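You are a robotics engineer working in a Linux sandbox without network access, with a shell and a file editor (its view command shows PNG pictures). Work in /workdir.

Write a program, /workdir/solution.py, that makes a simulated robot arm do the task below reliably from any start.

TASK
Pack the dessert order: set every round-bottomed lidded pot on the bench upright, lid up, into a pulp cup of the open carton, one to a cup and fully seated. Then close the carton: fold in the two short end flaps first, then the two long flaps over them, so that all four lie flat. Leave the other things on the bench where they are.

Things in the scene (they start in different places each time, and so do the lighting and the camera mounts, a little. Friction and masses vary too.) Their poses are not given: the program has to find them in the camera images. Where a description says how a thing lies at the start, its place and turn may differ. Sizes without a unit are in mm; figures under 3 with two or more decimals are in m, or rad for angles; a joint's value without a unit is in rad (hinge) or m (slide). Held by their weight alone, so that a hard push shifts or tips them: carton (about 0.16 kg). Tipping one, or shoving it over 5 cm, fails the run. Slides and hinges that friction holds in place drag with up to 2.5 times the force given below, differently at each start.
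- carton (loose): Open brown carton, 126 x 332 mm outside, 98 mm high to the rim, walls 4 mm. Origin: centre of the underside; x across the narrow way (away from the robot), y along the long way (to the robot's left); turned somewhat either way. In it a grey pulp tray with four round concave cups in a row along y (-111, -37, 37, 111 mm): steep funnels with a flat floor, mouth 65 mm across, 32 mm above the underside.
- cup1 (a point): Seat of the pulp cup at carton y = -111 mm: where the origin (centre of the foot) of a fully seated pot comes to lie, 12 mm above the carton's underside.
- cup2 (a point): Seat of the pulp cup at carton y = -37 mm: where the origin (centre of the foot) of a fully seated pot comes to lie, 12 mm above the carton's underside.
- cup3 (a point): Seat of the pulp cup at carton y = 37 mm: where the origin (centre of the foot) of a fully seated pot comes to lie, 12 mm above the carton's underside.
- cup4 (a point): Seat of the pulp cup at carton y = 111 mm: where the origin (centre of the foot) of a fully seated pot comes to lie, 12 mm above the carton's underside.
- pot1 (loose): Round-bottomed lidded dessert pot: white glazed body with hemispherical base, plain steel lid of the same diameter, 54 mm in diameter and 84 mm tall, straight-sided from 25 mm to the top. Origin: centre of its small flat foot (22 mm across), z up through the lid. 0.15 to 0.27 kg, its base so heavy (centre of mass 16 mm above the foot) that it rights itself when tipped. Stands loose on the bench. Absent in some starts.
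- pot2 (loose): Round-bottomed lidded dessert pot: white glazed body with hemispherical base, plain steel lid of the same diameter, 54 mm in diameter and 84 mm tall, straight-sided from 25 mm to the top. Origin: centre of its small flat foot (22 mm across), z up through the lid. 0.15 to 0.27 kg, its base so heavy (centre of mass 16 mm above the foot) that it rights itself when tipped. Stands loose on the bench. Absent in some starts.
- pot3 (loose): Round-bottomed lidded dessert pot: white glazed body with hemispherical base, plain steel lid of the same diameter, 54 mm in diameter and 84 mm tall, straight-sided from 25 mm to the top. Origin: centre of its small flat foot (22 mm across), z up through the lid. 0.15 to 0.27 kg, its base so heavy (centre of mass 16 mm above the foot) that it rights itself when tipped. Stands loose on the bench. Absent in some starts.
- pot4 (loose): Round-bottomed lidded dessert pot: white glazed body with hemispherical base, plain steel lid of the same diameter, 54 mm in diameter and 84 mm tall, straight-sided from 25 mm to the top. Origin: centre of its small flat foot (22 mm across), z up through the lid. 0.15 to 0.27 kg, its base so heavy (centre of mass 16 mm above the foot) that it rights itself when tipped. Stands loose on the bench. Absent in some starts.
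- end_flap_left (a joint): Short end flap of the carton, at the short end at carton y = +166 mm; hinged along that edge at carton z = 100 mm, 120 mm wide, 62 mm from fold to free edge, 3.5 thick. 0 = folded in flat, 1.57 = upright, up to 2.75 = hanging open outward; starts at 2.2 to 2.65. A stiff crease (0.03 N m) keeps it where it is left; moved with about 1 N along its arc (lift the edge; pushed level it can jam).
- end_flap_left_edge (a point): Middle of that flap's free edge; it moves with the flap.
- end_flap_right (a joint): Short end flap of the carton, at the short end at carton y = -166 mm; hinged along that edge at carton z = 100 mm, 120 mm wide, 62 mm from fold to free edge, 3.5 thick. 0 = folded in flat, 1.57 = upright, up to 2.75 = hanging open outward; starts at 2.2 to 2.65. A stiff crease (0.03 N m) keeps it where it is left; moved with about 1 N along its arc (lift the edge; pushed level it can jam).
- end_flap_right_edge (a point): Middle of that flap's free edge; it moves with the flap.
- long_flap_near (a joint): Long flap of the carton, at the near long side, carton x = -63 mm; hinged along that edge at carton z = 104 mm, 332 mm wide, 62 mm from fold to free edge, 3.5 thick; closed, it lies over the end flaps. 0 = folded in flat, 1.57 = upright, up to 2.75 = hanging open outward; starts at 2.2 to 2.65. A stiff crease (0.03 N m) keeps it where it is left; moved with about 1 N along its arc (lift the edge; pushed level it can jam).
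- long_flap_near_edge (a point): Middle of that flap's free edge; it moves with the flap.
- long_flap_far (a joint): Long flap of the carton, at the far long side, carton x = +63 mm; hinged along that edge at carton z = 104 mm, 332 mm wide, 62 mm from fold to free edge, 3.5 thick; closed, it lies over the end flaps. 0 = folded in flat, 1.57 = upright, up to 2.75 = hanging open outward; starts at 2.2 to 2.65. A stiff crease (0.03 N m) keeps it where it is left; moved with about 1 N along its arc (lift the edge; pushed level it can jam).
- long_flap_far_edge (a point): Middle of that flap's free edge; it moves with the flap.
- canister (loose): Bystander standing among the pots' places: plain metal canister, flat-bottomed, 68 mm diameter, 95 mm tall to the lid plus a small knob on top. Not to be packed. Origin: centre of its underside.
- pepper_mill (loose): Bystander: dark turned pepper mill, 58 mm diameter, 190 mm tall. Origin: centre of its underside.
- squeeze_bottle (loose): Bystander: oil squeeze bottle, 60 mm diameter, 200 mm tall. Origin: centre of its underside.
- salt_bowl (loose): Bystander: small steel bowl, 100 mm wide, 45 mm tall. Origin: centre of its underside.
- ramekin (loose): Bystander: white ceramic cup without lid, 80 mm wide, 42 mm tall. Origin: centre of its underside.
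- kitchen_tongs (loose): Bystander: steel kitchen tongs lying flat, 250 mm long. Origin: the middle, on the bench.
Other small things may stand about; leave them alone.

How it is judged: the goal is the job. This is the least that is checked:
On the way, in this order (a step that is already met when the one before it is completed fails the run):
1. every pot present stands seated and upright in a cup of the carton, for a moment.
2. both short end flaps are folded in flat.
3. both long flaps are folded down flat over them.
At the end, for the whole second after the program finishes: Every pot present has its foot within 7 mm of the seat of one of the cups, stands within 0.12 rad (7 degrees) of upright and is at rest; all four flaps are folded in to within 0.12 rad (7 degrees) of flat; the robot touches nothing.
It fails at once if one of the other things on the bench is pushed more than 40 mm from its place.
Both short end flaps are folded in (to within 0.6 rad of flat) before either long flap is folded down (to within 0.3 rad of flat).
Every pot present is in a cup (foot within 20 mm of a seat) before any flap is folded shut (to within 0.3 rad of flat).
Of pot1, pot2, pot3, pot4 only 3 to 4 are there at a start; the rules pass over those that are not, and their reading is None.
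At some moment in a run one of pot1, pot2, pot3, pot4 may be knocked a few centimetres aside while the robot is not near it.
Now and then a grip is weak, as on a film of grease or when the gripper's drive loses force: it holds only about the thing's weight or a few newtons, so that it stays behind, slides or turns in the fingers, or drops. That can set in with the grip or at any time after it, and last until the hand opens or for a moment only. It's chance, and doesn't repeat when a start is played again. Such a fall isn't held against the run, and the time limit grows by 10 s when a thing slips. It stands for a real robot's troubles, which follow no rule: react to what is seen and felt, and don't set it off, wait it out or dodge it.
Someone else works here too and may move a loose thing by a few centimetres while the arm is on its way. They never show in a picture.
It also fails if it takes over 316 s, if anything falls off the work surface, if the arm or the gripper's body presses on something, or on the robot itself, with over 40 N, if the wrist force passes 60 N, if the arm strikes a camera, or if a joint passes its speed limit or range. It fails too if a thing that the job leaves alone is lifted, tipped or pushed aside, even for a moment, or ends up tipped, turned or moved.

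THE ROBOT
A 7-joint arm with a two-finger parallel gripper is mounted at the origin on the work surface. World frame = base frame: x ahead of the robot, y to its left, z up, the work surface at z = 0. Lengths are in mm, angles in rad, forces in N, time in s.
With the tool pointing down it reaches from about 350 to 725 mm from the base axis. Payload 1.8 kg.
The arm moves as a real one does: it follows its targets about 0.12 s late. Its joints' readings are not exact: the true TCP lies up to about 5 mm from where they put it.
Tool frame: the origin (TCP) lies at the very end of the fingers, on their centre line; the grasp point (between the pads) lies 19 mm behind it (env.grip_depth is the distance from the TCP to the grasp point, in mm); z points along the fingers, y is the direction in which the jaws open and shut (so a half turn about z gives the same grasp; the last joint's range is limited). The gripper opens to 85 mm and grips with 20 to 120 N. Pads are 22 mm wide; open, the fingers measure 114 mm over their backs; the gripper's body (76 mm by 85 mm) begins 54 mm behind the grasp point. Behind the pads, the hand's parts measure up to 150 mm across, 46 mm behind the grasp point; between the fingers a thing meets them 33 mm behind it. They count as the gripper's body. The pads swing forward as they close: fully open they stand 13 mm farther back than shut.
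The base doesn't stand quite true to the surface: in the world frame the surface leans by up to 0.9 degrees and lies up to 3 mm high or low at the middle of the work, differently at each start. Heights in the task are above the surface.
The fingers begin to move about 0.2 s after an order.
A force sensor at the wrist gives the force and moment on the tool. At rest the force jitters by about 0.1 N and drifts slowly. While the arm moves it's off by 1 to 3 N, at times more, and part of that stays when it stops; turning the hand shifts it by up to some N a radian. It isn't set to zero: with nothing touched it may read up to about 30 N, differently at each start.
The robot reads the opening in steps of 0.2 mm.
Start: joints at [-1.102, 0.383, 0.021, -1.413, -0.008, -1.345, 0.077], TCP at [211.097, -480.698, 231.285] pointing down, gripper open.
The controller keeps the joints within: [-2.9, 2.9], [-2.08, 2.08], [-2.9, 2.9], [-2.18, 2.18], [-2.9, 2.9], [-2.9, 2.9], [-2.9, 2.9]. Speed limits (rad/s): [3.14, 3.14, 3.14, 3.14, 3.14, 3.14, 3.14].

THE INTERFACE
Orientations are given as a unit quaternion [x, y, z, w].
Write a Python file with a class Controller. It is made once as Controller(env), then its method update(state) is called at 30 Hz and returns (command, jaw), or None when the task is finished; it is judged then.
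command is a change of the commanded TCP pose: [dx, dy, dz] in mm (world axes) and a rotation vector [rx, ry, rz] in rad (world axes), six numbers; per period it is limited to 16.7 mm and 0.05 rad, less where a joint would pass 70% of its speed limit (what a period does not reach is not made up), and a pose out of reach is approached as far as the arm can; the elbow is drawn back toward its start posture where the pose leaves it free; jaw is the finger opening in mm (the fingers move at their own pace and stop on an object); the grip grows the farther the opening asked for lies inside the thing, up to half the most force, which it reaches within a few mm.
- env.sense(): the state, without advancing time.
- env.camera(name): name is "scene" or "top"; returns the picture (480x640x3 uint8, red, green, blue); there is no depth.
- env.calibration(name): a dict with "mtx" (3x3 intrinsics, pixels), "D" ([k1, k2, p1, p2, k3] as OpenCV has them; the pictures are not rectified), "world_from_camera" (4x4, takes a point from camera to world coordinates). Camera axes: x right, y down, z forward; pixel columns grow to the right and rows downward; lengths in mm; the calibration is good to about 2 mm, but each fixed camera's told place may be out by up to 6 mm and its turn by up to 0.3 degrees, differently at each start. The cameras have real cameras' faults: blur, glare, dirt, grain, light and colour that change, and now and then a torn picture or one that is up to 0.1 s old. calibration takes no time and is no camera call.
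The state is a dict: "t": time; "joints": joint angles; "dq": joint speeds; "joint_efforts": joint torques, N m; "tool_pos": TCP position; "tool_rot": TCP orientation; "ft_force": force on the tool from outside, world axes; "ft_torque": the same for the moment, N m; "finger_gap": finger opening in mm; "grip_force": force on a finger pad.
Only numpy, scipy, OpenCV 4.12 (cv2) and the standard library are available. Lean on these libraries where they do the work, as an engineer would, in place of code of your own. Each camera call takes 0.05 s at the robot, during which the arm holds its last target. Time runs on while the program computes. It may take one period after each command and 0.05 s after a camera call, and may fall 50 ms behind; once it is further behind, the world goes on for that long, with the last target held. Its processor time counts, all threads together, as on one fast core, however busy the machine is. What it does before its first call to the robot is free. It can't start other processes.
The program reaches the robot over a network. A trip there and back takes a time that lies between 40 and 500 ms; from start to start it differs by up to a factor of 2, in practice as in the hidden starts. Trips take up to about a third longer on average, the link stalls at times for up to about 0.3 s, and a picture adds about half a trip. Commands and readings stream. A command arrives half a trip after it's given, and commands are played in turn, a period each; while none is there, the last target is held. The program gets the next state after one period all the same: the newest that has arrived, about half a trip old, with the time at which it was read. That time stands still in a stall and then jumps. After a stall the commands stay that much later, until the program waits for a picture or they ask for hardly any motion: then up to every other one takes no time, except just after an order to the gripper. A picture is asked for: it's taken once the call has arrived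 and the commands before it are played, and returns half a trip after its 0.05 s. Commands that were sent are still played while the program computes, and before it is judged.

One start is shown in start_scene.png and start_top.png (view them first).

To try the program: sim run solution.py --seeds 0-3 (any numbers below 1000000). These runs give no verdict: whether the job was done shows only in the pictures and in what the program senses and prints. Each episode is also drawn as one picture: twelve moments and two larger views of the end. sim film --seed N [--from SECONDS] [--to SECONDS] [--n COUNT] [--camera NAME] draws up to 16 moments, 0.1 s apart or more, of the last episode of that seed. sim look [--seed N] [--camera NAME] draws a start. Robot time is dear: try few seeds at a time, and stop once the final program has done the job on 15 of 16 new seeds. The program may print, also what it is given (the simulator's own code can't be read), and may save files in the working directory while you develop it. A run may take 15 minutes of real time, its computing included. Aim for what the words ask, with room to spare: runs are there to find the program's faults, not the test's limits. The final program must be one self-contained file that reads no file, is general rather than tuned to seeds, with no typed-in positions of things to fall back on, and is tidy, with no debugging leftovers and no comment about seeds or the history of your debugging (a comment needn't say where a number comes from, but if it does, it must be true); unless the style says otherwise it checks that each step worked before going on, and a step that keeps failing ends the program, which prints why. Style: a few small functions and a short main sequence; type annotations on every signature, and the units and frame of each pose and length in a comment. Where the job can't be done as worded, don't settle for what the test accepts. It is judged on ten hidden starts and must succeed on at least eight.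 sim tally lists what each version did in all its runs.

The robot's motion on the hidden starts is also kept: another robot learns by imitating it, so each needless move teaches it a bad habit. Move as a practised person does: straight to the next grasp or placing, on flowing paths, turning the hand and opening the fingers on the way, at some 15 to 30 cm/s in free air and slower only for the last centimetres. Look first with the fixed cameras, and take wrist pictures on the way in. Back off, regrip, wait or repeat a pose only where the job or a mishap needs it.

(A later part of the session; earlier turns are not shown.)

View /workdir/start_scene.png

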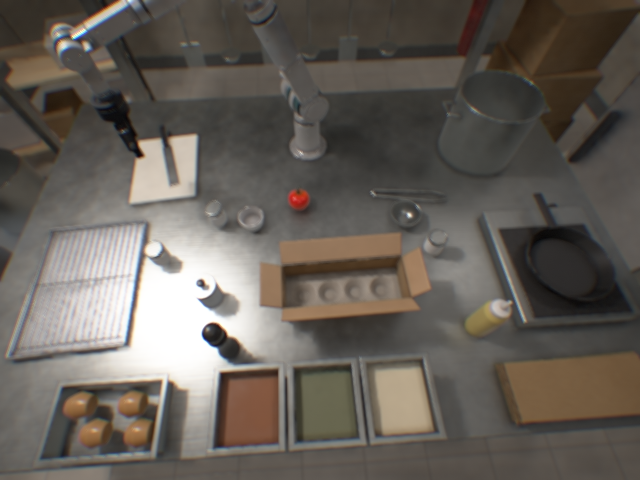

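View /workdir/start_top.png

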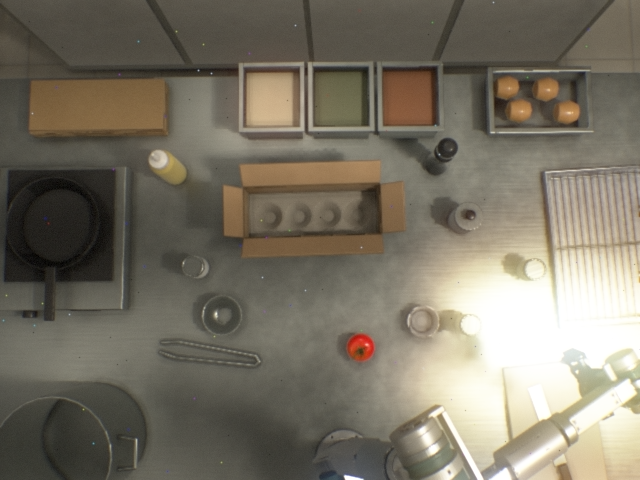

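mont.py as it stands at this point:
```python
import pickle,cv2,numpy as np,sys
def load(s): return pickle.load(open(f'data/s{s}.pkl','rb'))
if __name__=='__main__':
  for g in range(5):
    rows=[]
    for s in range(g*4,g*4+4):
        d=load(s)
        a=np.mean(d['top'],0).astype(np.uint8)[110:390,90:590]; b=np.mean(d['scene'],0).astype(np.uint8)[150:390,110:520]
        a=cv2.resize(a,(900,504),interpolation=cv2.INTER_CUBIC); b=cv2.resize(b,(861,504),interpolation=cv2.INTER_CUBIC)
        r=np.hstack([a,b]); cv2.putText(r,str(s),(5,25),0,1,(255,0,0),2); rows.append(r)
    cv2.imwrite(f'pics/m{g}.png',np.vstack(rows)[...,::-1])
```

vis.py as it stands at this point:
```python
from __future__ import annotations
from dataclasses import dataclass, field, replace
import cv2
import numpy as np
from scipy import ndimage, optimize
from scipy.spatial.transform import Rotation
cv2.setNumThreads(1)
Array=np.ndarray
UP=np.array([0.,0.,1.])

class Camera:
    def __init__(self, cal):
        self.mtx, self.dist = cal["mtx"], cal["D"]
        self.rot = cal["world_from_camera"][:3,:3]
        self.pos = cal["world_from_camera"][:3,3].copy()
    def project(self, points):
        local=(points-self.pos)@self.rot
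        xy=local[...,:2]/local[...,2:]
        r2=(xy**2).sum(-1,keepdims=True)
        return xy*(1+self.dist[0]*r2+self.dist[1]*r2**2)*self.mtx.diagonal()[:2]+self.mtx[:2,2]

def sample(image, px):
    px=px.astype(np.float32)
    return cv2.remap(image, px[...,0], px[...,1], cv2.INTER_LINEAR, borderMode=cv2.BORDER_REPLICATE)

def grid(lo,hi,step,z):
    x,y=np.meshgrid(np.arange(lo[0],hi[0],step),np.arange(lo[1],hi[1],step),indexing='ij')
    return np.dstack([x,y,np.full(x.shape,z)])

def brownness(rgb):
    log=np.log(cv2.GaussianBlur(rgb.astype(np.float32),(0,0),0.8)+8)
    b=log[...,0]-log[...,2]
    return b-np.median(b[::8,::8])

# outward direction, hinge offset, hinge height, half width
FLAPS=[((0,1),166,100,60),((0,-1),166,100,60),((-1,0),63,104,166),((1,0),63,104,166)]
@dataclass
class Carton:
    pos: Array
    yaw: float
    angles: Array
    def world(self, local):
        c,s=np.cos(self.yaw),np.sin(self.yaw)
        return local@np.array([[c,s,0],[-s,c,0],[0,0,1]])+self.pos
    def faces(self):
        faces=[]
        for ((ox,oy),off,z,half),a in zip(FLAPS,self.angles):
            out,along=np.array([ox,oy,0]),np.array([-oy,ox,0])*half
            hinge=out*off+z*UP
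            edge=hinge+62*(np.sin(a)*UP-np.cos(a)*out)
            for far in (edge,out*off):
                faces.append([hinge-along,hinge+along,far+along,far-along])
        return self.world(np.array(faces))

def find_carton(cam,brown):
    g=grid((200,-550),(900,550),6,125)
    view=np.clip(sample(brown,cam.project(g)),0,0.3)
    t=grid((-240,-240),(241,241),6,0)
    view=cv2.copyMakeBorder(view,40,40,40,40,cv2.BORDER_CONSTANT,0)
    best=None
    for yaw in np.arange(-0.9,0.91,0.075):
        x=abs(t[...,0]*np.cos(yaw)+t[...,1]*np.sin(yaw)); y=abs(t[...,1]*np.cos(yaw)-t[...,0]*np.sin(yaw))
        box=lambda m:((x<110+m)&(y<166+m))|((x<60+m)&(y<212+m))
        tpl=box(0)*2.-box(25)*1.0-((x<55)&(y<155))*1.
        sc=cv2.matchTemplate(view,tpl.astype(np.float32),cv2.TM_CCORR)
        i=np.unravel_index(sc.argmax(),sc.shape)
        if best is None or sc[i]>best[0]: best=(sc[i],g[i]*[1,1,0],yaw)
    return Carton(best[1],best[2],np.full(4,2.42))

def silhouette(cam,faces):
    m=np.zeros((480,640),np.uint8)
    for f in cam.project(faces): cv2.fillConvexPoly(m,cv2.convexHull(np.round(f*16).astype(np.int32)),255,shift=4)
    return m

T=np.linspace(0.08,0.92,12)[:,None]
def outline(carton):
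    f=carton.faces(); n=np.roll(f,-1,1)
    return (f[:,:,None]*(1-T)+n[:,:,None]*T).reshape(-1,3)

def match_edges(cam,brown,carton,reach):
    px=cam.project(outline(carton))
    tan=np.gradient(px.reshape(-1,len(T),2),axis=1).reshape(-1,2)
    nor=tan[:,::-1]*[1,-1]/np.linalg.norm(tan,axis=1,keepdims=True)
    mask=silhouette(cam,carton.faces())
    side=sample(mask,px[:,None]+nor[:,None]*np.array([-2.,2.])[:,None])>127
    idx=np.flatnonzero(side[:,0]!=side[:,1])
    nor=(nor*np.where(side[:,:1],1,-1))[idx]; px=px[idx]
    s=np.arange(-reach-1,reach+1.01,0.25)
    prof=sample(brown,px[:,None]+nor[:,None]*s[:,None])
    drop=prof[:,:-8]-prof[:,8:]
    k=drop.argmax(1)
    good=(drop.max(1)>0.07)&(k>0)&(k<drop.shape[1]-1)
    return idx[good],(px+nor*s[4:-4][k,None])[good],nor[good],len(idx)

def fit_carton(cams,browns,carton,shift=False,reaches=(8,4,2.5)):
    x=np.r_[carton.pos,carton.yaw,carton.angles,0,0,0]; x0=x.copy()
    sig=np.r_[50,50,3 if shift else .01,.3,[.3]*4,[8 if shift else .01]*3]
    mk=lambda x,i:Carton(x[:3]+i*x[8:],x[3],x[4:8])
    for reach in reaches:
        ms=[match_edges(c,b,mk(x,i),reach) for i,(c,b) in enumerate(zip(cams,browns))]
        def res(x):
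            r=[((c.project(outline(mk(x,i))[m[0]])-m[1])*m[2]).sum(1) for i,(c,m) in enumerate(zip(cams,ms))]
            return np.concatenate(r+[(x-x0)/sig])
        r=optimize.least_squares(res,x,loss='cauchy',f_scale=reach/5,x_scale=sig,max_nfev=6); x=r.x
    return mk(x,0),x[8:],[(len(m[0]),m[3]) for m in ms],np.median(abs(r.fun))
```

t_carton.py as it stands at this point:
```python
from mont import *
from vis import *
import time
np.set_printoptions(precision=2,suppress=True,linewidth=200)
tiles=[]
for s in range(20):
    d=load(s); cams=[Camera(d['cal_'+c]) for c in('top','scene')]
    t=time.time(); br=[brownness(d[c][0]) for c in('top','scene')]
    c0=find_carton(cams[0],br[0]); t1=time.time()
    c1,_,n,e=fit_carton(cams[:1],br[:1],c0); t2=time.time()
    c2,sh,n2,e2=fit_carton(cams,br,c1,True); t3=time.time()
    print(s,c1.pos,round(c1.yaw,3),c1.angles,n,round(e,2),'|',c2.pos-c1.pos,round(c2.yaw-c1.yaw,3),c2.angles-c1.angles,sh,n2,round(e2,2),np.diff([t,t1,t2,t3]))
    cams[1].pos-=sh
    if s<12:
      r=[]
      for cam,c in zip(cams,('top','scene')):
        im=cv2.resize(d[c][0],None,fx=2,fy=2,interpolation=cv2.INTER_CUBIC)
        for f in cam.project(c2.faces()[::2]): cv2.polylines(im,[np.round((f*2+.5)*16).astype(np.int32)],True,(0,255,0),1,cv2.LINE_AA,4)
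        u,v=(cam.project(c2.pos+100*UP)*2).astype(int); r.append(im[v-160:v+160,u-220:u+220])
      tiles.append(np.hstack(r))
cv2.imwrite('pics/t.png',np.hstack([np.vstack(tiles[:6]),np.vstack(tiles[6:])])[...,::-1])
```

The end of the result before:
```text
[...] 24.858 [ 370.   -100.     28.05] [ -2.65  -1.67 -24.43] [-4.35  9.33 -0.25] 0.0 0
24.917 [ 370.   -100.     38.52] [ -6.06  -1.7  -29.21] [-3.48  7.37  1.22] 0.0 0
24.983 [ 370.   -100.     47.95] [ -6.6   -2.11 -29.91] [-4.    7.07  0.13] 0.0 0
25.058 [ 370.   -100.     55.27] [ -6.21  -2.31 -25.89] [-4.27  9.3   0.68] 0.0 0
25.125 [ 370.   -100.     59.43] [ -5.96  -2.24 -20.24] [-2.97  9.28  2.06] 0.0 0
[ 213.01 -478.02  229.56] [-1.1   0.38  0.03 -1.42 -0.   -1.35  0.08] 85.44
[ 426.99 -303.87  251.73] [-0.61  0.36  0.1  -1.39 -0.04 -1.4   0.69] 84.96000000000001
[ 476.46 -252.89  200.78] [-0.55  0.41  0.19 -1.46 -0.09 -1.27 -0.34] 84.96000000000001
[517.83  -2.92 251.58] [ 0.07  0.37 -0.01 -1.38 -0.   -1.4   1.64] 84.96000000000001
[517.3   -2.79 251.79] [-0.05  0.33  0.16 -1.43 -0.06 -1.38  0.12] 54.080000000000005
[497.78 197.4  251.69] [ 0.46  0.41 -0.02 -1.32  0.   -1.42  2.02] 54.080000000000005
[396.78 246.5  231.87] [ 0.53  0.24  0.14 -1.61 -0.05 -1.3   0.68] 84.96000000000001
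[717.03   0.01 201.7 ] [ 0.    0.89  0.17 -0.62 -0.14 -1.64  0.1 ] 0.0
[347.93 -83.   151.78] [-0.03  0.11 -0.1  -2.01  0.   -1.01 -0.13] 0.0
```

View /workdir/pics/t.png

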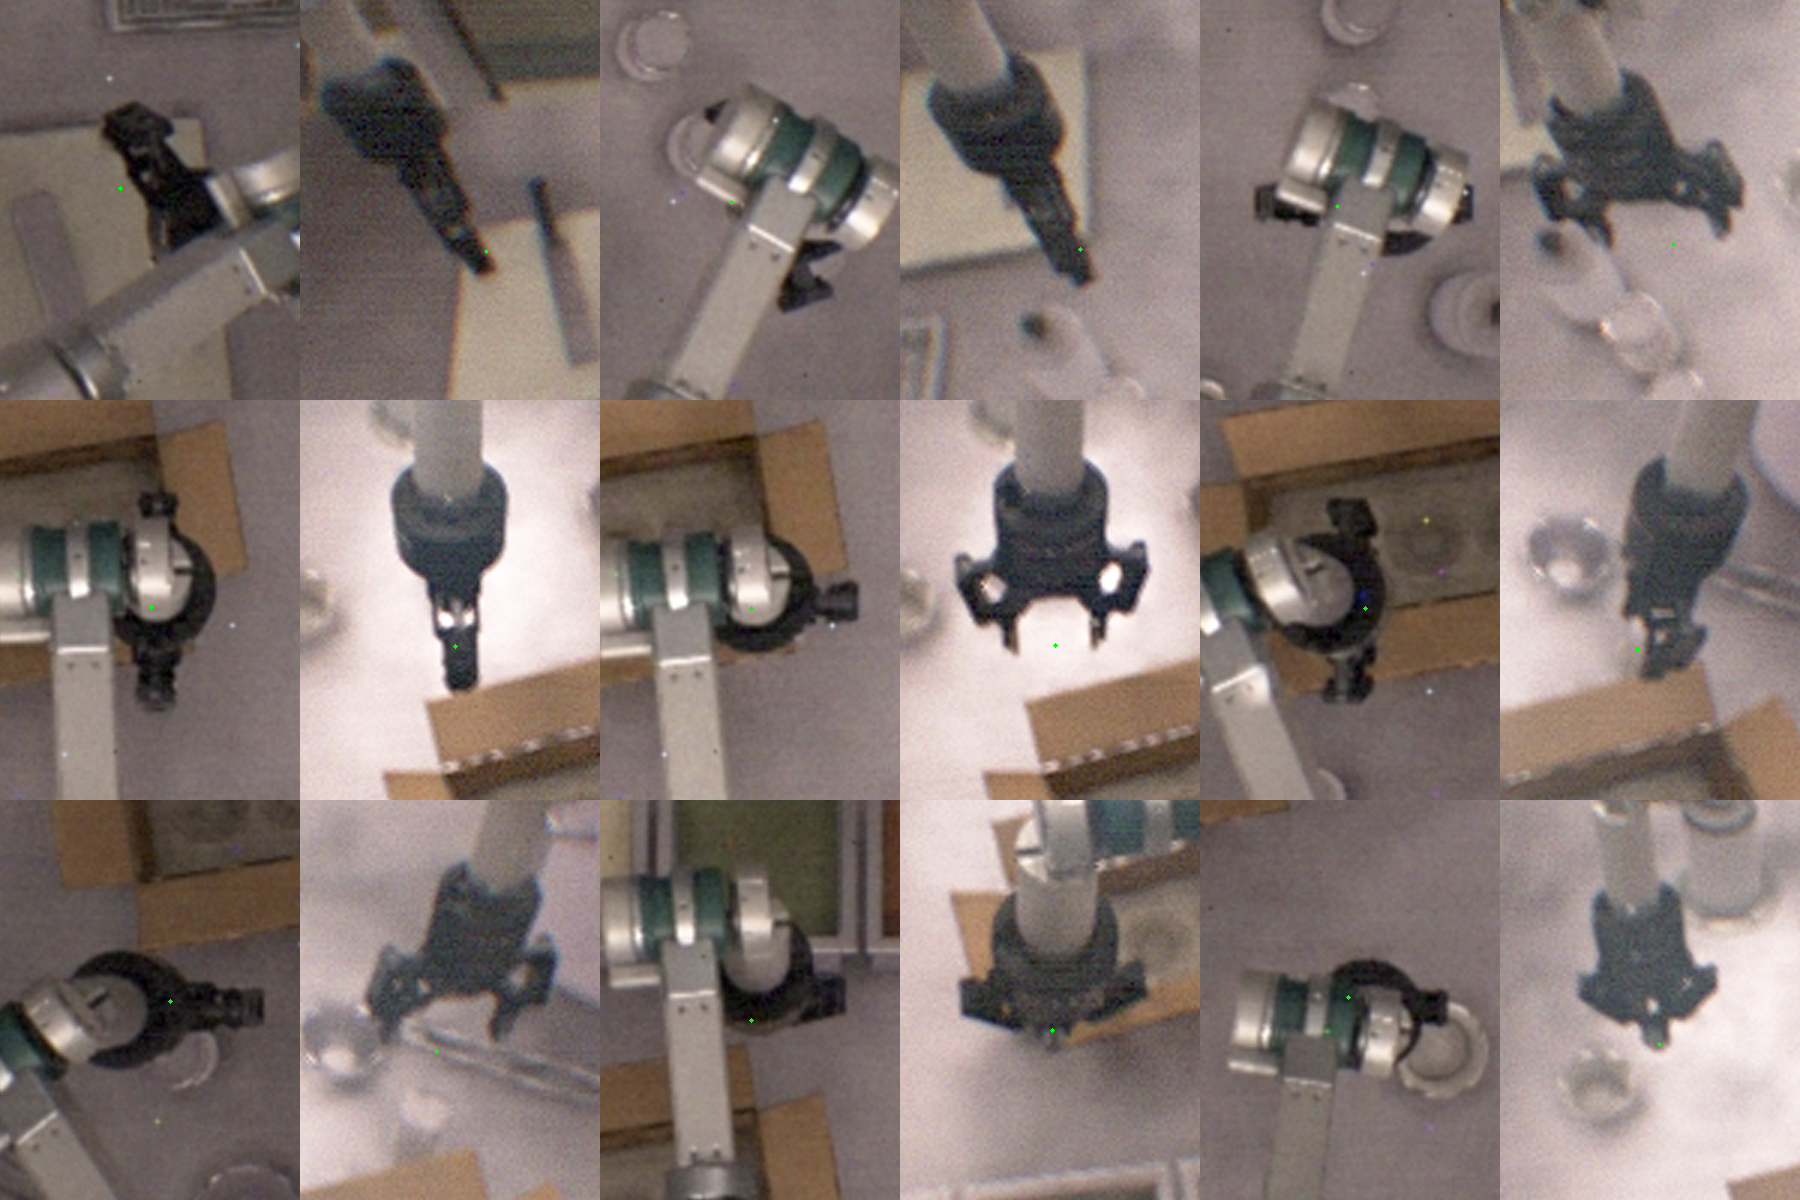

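```bash
cd /workdir; python3 - <<'E'
s=open('vis.py').read()
s=s.replace('''    log=np.log(cv2.GaussianBlur(rgb.astype(np.float32),(0,0),0.8)+8)
    b=log[...,0]-log[...,2]
    return b-np.median(b[::8,::8])''','''    f=cv2.GaussianBlur(rgb.astype(np.float32),(0,0),0.8)
    f/=np.median(f[::8,::8],axis=(0,1))
    return f[...,0]-f[...,2]''')
s=s.replace("sig=np.r_[50,50,3 if shift else .01,.3,[.3]*4,[8 if shift else .01]*3]","sig=np.r_[50,50,.01,.3,[.1]*4,[4 if shift else .01]*3]; x0[4:8]=2.42")
s=s.replace("r+[(x-x0)/sig]","r").replace("        r=optimize","        x0=x0\n        r=optimize")
s=s.replace("return np.concatenate(r)","r=np.concatenate(r); r=r/np.sqrt(np.sqrt(1+(r/(reach/5))**2))\n            return np.r_[r*.5,(x-x0)/sig]").replace("loss='cauchy',f_scale=reach/5,","")
s+='''
RING=np.stack([np.cos(np.arange(48)*np.pi/24),np.sin(np.arange(48)*np.pi/24),np.zeros(48)],1)
SHAPES=dict(pot=((11,0),(21,8),(27,25),(26,84)),canister=((34,0),(34,95)),ramekin=((36,0),(39,42)),bowl=((25,0),(49,45)),
  mill=((29,0),(24,165),(12,188)),bottle=((30,0),(30,140),(20,175)))
STEP=2.5
class View:
    def __init__(s,cam,rgb):
        s.cam=cam
        g=rgb.astype(np.float32)
        s.gray=np.log(cv2.medianBlur(rgb,3).astype(np.float32).mean(2)*.5+g.mean(2)*.5+15)
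        s.seen=np.ones((480,640),np.float32)
        s.seen[cv2.erode((rgb.min(2)>250).astype(np.uint8),np.ones((3,3)))>0]=0
        sm=cv2.GaussianBlur(s.gray,(0,0),.8)
        s.noise=np.median(np.hypot(*np.gradient(sm[100:400,100:540])))
def evidence(v,shape,centre,reach,body=1.):
    top=shape[-1][1]; cam=v.cam
    pts=np.concatenate([RING*r+[centre[0],centre[1],z] for r,z in shape])
    flat=(cam.pos+(pts-cam.pos)*((top-cam.pos[2])/(pts[:,2:]-cam.pos[2])))[:,:2]-centre[:2]
    hull=cv2.convexHull(flat.astype(np.float32))[:,0]
    lo=np.floor(flat.min(0)/STEP).astype(int)-2; size=np.ceil(flat.max(0)/STEP).astype(int)+3-lo
    k=np.zeros((*size,3),np.float32)
    for loop,w in ((flat[-48:],1.),(hull,body)):
        d=np.roll(loop,-1,0)-loop; L=np.linalg.norm(d,axis=1); s=np.r_[0,np.cumsum(L)]
        u=np.arange(0,s[-1],.5); i=np.searchsorted(s,u,'right')-1
        p=loop[i]+d[i]*((u-s[i])/L[i])[:,None]; a=2*np.arctan2(d[i,1],d[i,0])+np.pi
        keep=np.ones(len(p),bool) if w==1. and loop is not hull else np.linalg.norm(p,axis=1)>shape[-1][0]+2
        ij=np.round(p/STEP).astype(int)-lo
        np.add.at(k,tuple(ij[keep].T),w*np.stack([np.cos(a),np.sin(a),a*0+1],1)[keep])
    k/=k[...,2].sum()
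    n=np.round(np.asarray(reach)*np.ones(2)/STEP).astype(int)
    g=grid(centre[:2]+(lo-n)*STEP,centre[:2]+(lo+size+n-.5)*STEP,STEP,top)
    px=cam.project(g)
    gx,gy=np.gradient(cv2.GaussianBlur(sample(v.gray,px),(0,0),.7))
    T=cv2.GaussianBlur(np.dstack([gx*gx-gy*gy,2*gx*gy,gx*gx+gy*gy]),(0,0),.7)
    seen=sample(v.seen,px)
    f=T[...,:2]/(T[...,2:]+(EPS*v.noise)**2)*seen[...,None]
    sc=cv2.matchTemplate(f.astype(np.float32),np.ascontiguousarray(k[...,:2]),cv2.TM_CCORR)
    return sc,cv2.matchTemplate(seen,np.ascontiguousarray(k[...,2]),cv2.TM_CCORR)
EPS=2.
'''
open('vis.py','w').write(s)
E
export OMP_NUM_THREADS=1; python3 t_carton.py
cat > t_pot.py <<'E'
from mont import *
from vis import *
import time,sys
np.set_printoptions(precision=2,suppress=True,linewidth=200)
tiles=[]
for s in range(12):
    d=load(s); cams=[Camera(d['cal_'+c]) for c in('top','scene')]
    ims=[d[c][0] for c in('top','scene')]
    br=[brownness(i) for i in ims]
    c2,sh,n2,e2=fit_carton(cams,br,fit_carton(cams[:1],br[:1],find_carton(cams[0],br[0]))[0],True); cams[1].pos-=sh
    r=[]; t=time.time()
    for cam,im in zip(cams,ims):
        v=View(cam,im); v.seen[cv2.dilate(silhouette(cam,c2.faces()[::2]),np.ones((5,5)))>0]=0
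        m=np.block([[evidence(v,SHAPES['pot'],np.array([x,y]),100)[0][:-1,:-1] for y in range(-500,501,200)] for x in (300,500,700)])
        r.append(np.clip(m[::-1,::-1]*400,0,255))
    print(time.time()-t,v.noise)
    tiles.append(np.hstack(r))
cv2.imwrite('pics/t.png',np.hstack([np.vstack(tiles[:6]),np.vstack(tiles[6:])]).astype(np.uint8))
E
python3 t_pot.py
```

View /workdir/pics/t.png

```text
0 [565.48 165.89   0.  ] -0.103 [2.32 2.53 2.55 2.35] [(220, 251)] 0.24 | [-0.42 -0.2   0.  ] -0.0 [-0.01  0.04 -0.    0.  ] [-12.29  -4.41   2.55] [(220, 249), (195, 243)] 0.24 [0.04 0.05 0.08]
1 [589.27  12.04   0.  ] 0.21 [2.32 2.52 2.53 2.5 ] [(208, 210)] 0.13 | [ 0.06 -0.37 -0.  ] 0.001 [-0.01  0.03  0.    0.06] [  5.26 -10.83  -4.42] [(207, 209), (183, 203)] 0.16 [0.04 0.06 0.08]
2 [536.65  62.33  -0.  ] -0.623 [2.3  2.31 2.54 2.42] [(243, 248)] 0.22 | [-0.44  0.16  0.  ] 0.002 [-0.05 -0.02 -0.    0.01] [-8.85  2.58  2.32] [(241, 249), (228, 242)] 0.2 [0.04 0.05 0.08]
3 [584.05  73.91  -0.  ] 0.465 [2.42 2.31 2.54 2.36] [(194, 206)] 0.19 | [-0.21  0.29  0.  ] -0.002 [-0.01  0.   -0.    0.01] [-0.94  4.86  2.36] [(196, 210), (199, 202)] 0.21 [0.03 0.05 0.08]
4 [545.66 107.11  -0.  ] -0.138 [2.39 2.51 2.28 2.52] [(220, 237)] 0.2 | [-0.01  0.26  0.  ] 0.003 [-0.01  0.01  0.01  0.04] [-1.94  1.74  2.05] [(218, 232), (187, 206)] 0.2 [0.04 0.05 0.09]
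5 [596.75  99.28   0.  ] 0.224 [2.52 2.3  2.56 2.39] [(196, 206)] 0.19 | [-0.2  -0.16 -0.  ] 0.003 [-0.04  0.   -0.01  0.03] [-1.01 -2.11 -2.47] [(197, 207), (193, 213)] 0.21 [0.05 0.06 0.08]
6 [578.12 148.71   0.  ] 0.18 [2.48 2.53 2.56 2.32] [(227, 234)] 0.22 | [ 0.11 -0.06  0.  ] 0.001 [0.01 0.03 0.02 0.  ] [ 2.16  4.12 -0.01] [(234, 240), (189, 214)] 0.19 [0.03 0.05 0.09]
7 [500.9  214.46   0.  ] 0.092 [2.47 2.45 2.51 2.3 ] [(238, 243)] 0.21 | [ 0.14 -0.    0.  ] -0.002 [ 0.02 -0.   -0.   -0.03] [-2.13  3.19  7.13] [(239, 241), (189, 204)] 0.19 [0.05 0.05 0.08]
8 [518.05 183.89   0.  ] 0.687 [2.35 2.42 2.47 2.46] [(201, 211)] 0.11 | [-0.05 -0.03 -0.  ] 0.001 [ 0.    0.02 -0.01  0.03] [ 3.39  0.89 -2.41] [(200, 213), (182, 203)] 0.12 [0.03 0.04 0.07]
9 [563.57 -48.97   0.  ] -0.321 [2.48 2.47 2.37 2.32] [(204, 208)] 0.14 | [-0.35 -0.06  0.  ] -0.0 [-0.   -0.01 -0.   -0.  ] [-9.78 -0.28  1.76] [(204, 208), (224, 241)] 0.19 [0.03 0.04 0.08]
10 [601.71 -25.2   -0.  ] -0.472 [2.3  2.33 2.55 2.5 ] [(203, 212)] 0.17 | [0.16 0.63 0.  ] 0.002 [-0.05  0.01  0.    0.11] [ 0.82  3.13 -0.21] [(201, 211), (219, 238)] 0.16 [0.04 0.05 0.07]
11 [496.55 129.05  -0.  ] -0.171 [2.31 2.54 2.46 2.49] [(224, 240)] 0.14 | [ 0.11 -0.09 -0.  ] 0.002 [-0.01  0.02  0.    0.  ] [ 2.42 -1.87 -3.84] [(224, 239), (188, 205)] 0.15 [0.03 0.05 0.07]
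12 [550.58  46.53   0.  ] 0.029 [2.48 2.54 2.39 2.31] [(193, 204)] 0.14 | [-0.02 -0.14  0.  ] 0.0 [ 0.01  0.04 -0.01 -0.  ] [ 0.01 -4.47 -0.37] [(194, 205), (192, 210)] 0.16 [0.03 0.04 0.09]
13 [557.31  84.45  -0.  ] 0.216 [2.39 2.36 2.49 2.47] [(190, 208)] 0.12 | [-0.73 -0.06  0.  ] 0.001 [-0.02 -0.   -0.01  0.05] [-7.06 -1.43  1.85] [(188, 208), (220, 238)] 0.2 [0.04 0.04 0.07]
14 [495.08 183.3    0.  ] 0.611 [2.52 2.54 2.43 2.3 ] [(209, 211)] 0.22 | [0.01 0.31 0.  ] 0.0 [ 0.01  0.06 -0.01 -0.02] [ 0.95 -0.8   1.82] [(208, 211), (179, 191)] 0.2 [0.03 0.04 0.07]
15 [507.05  84.91  -0.  ] -0.48 [2.5  2.54 2.56 2.45] [(237, 248)] 0.26 | [ 0.06 -0.51 -0.  ] 0.0 [ 0.06  0.03 -0.02  0.  ] [ 1.38 -3.35  0.21] [(237, 243), (198, 210)] 0.19 [0.04 0.06 0.09]
16 [577.45 148.46   0.  ] 0.178 [2.32 2.54 2.54 2.45] [(234, 239)] 0.22 | [ 0.27  0.44 -0.  ] 0.001 [-0.02  0.08  0.01  0.02] [ 4.55  7.88 -0.51] [(232, 234), (176, 207)] 0.19 [0.05 0.06 0.1 ]
17 [562.93  53.04   0.  ] -0.462 [2.47 2.49 2.53 2.44] [(229, 238)] 0.15 | [ 0.05 -0.05 -0.  ] 0.001 [-0.03 -0.   -0.    0.02] [ 5.56 -7.2  -3.59] [(229, 234), (194, 212)] 0.2 [0.05 0.06 0.1 ]
18 [526.18 215.27  -0.  ] 0.025 [2.3  2.33 2.57 2.39] [(218, 226)] 0.19 | [-0.05  0.06 -0.  ] 0.001 [-0.05 -0.    0.01 -0.01] [-0.05  0.19 -0.73] [(229, 242), (169, 213)] 0.17 [0.04 0.05 0.08]
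19 [524.87 118.34  -0.  ] -0.232 [2.31 2.55 2.34 2.46] [(248, 249)] 0.23 | [-0.57 -0.05  0.  ] 0.001 [-0.06  0.01 -0.01  0.02] [-8.1  -4.39  4.27] [(248, 251), (188, 210)] 0.15 [0.05 0.06 0.11]
0.22790932655334473 0.013811871
0.22336435317993164 0.010584151
0.22567987442016602 0.010973183
0.2268052101135254 0.0095637115
0.2238295078277588 0.010229838
0.21878290176391602 0.01809629
0.21801352500915527 0.010077583
0.21901249885559082 0.008369403
0.2236630916595459 0.009493917
0.22015070915222168 0.011618638
0.21654248237609863 0.012143009
0.21750950813293457 0.011494524
```

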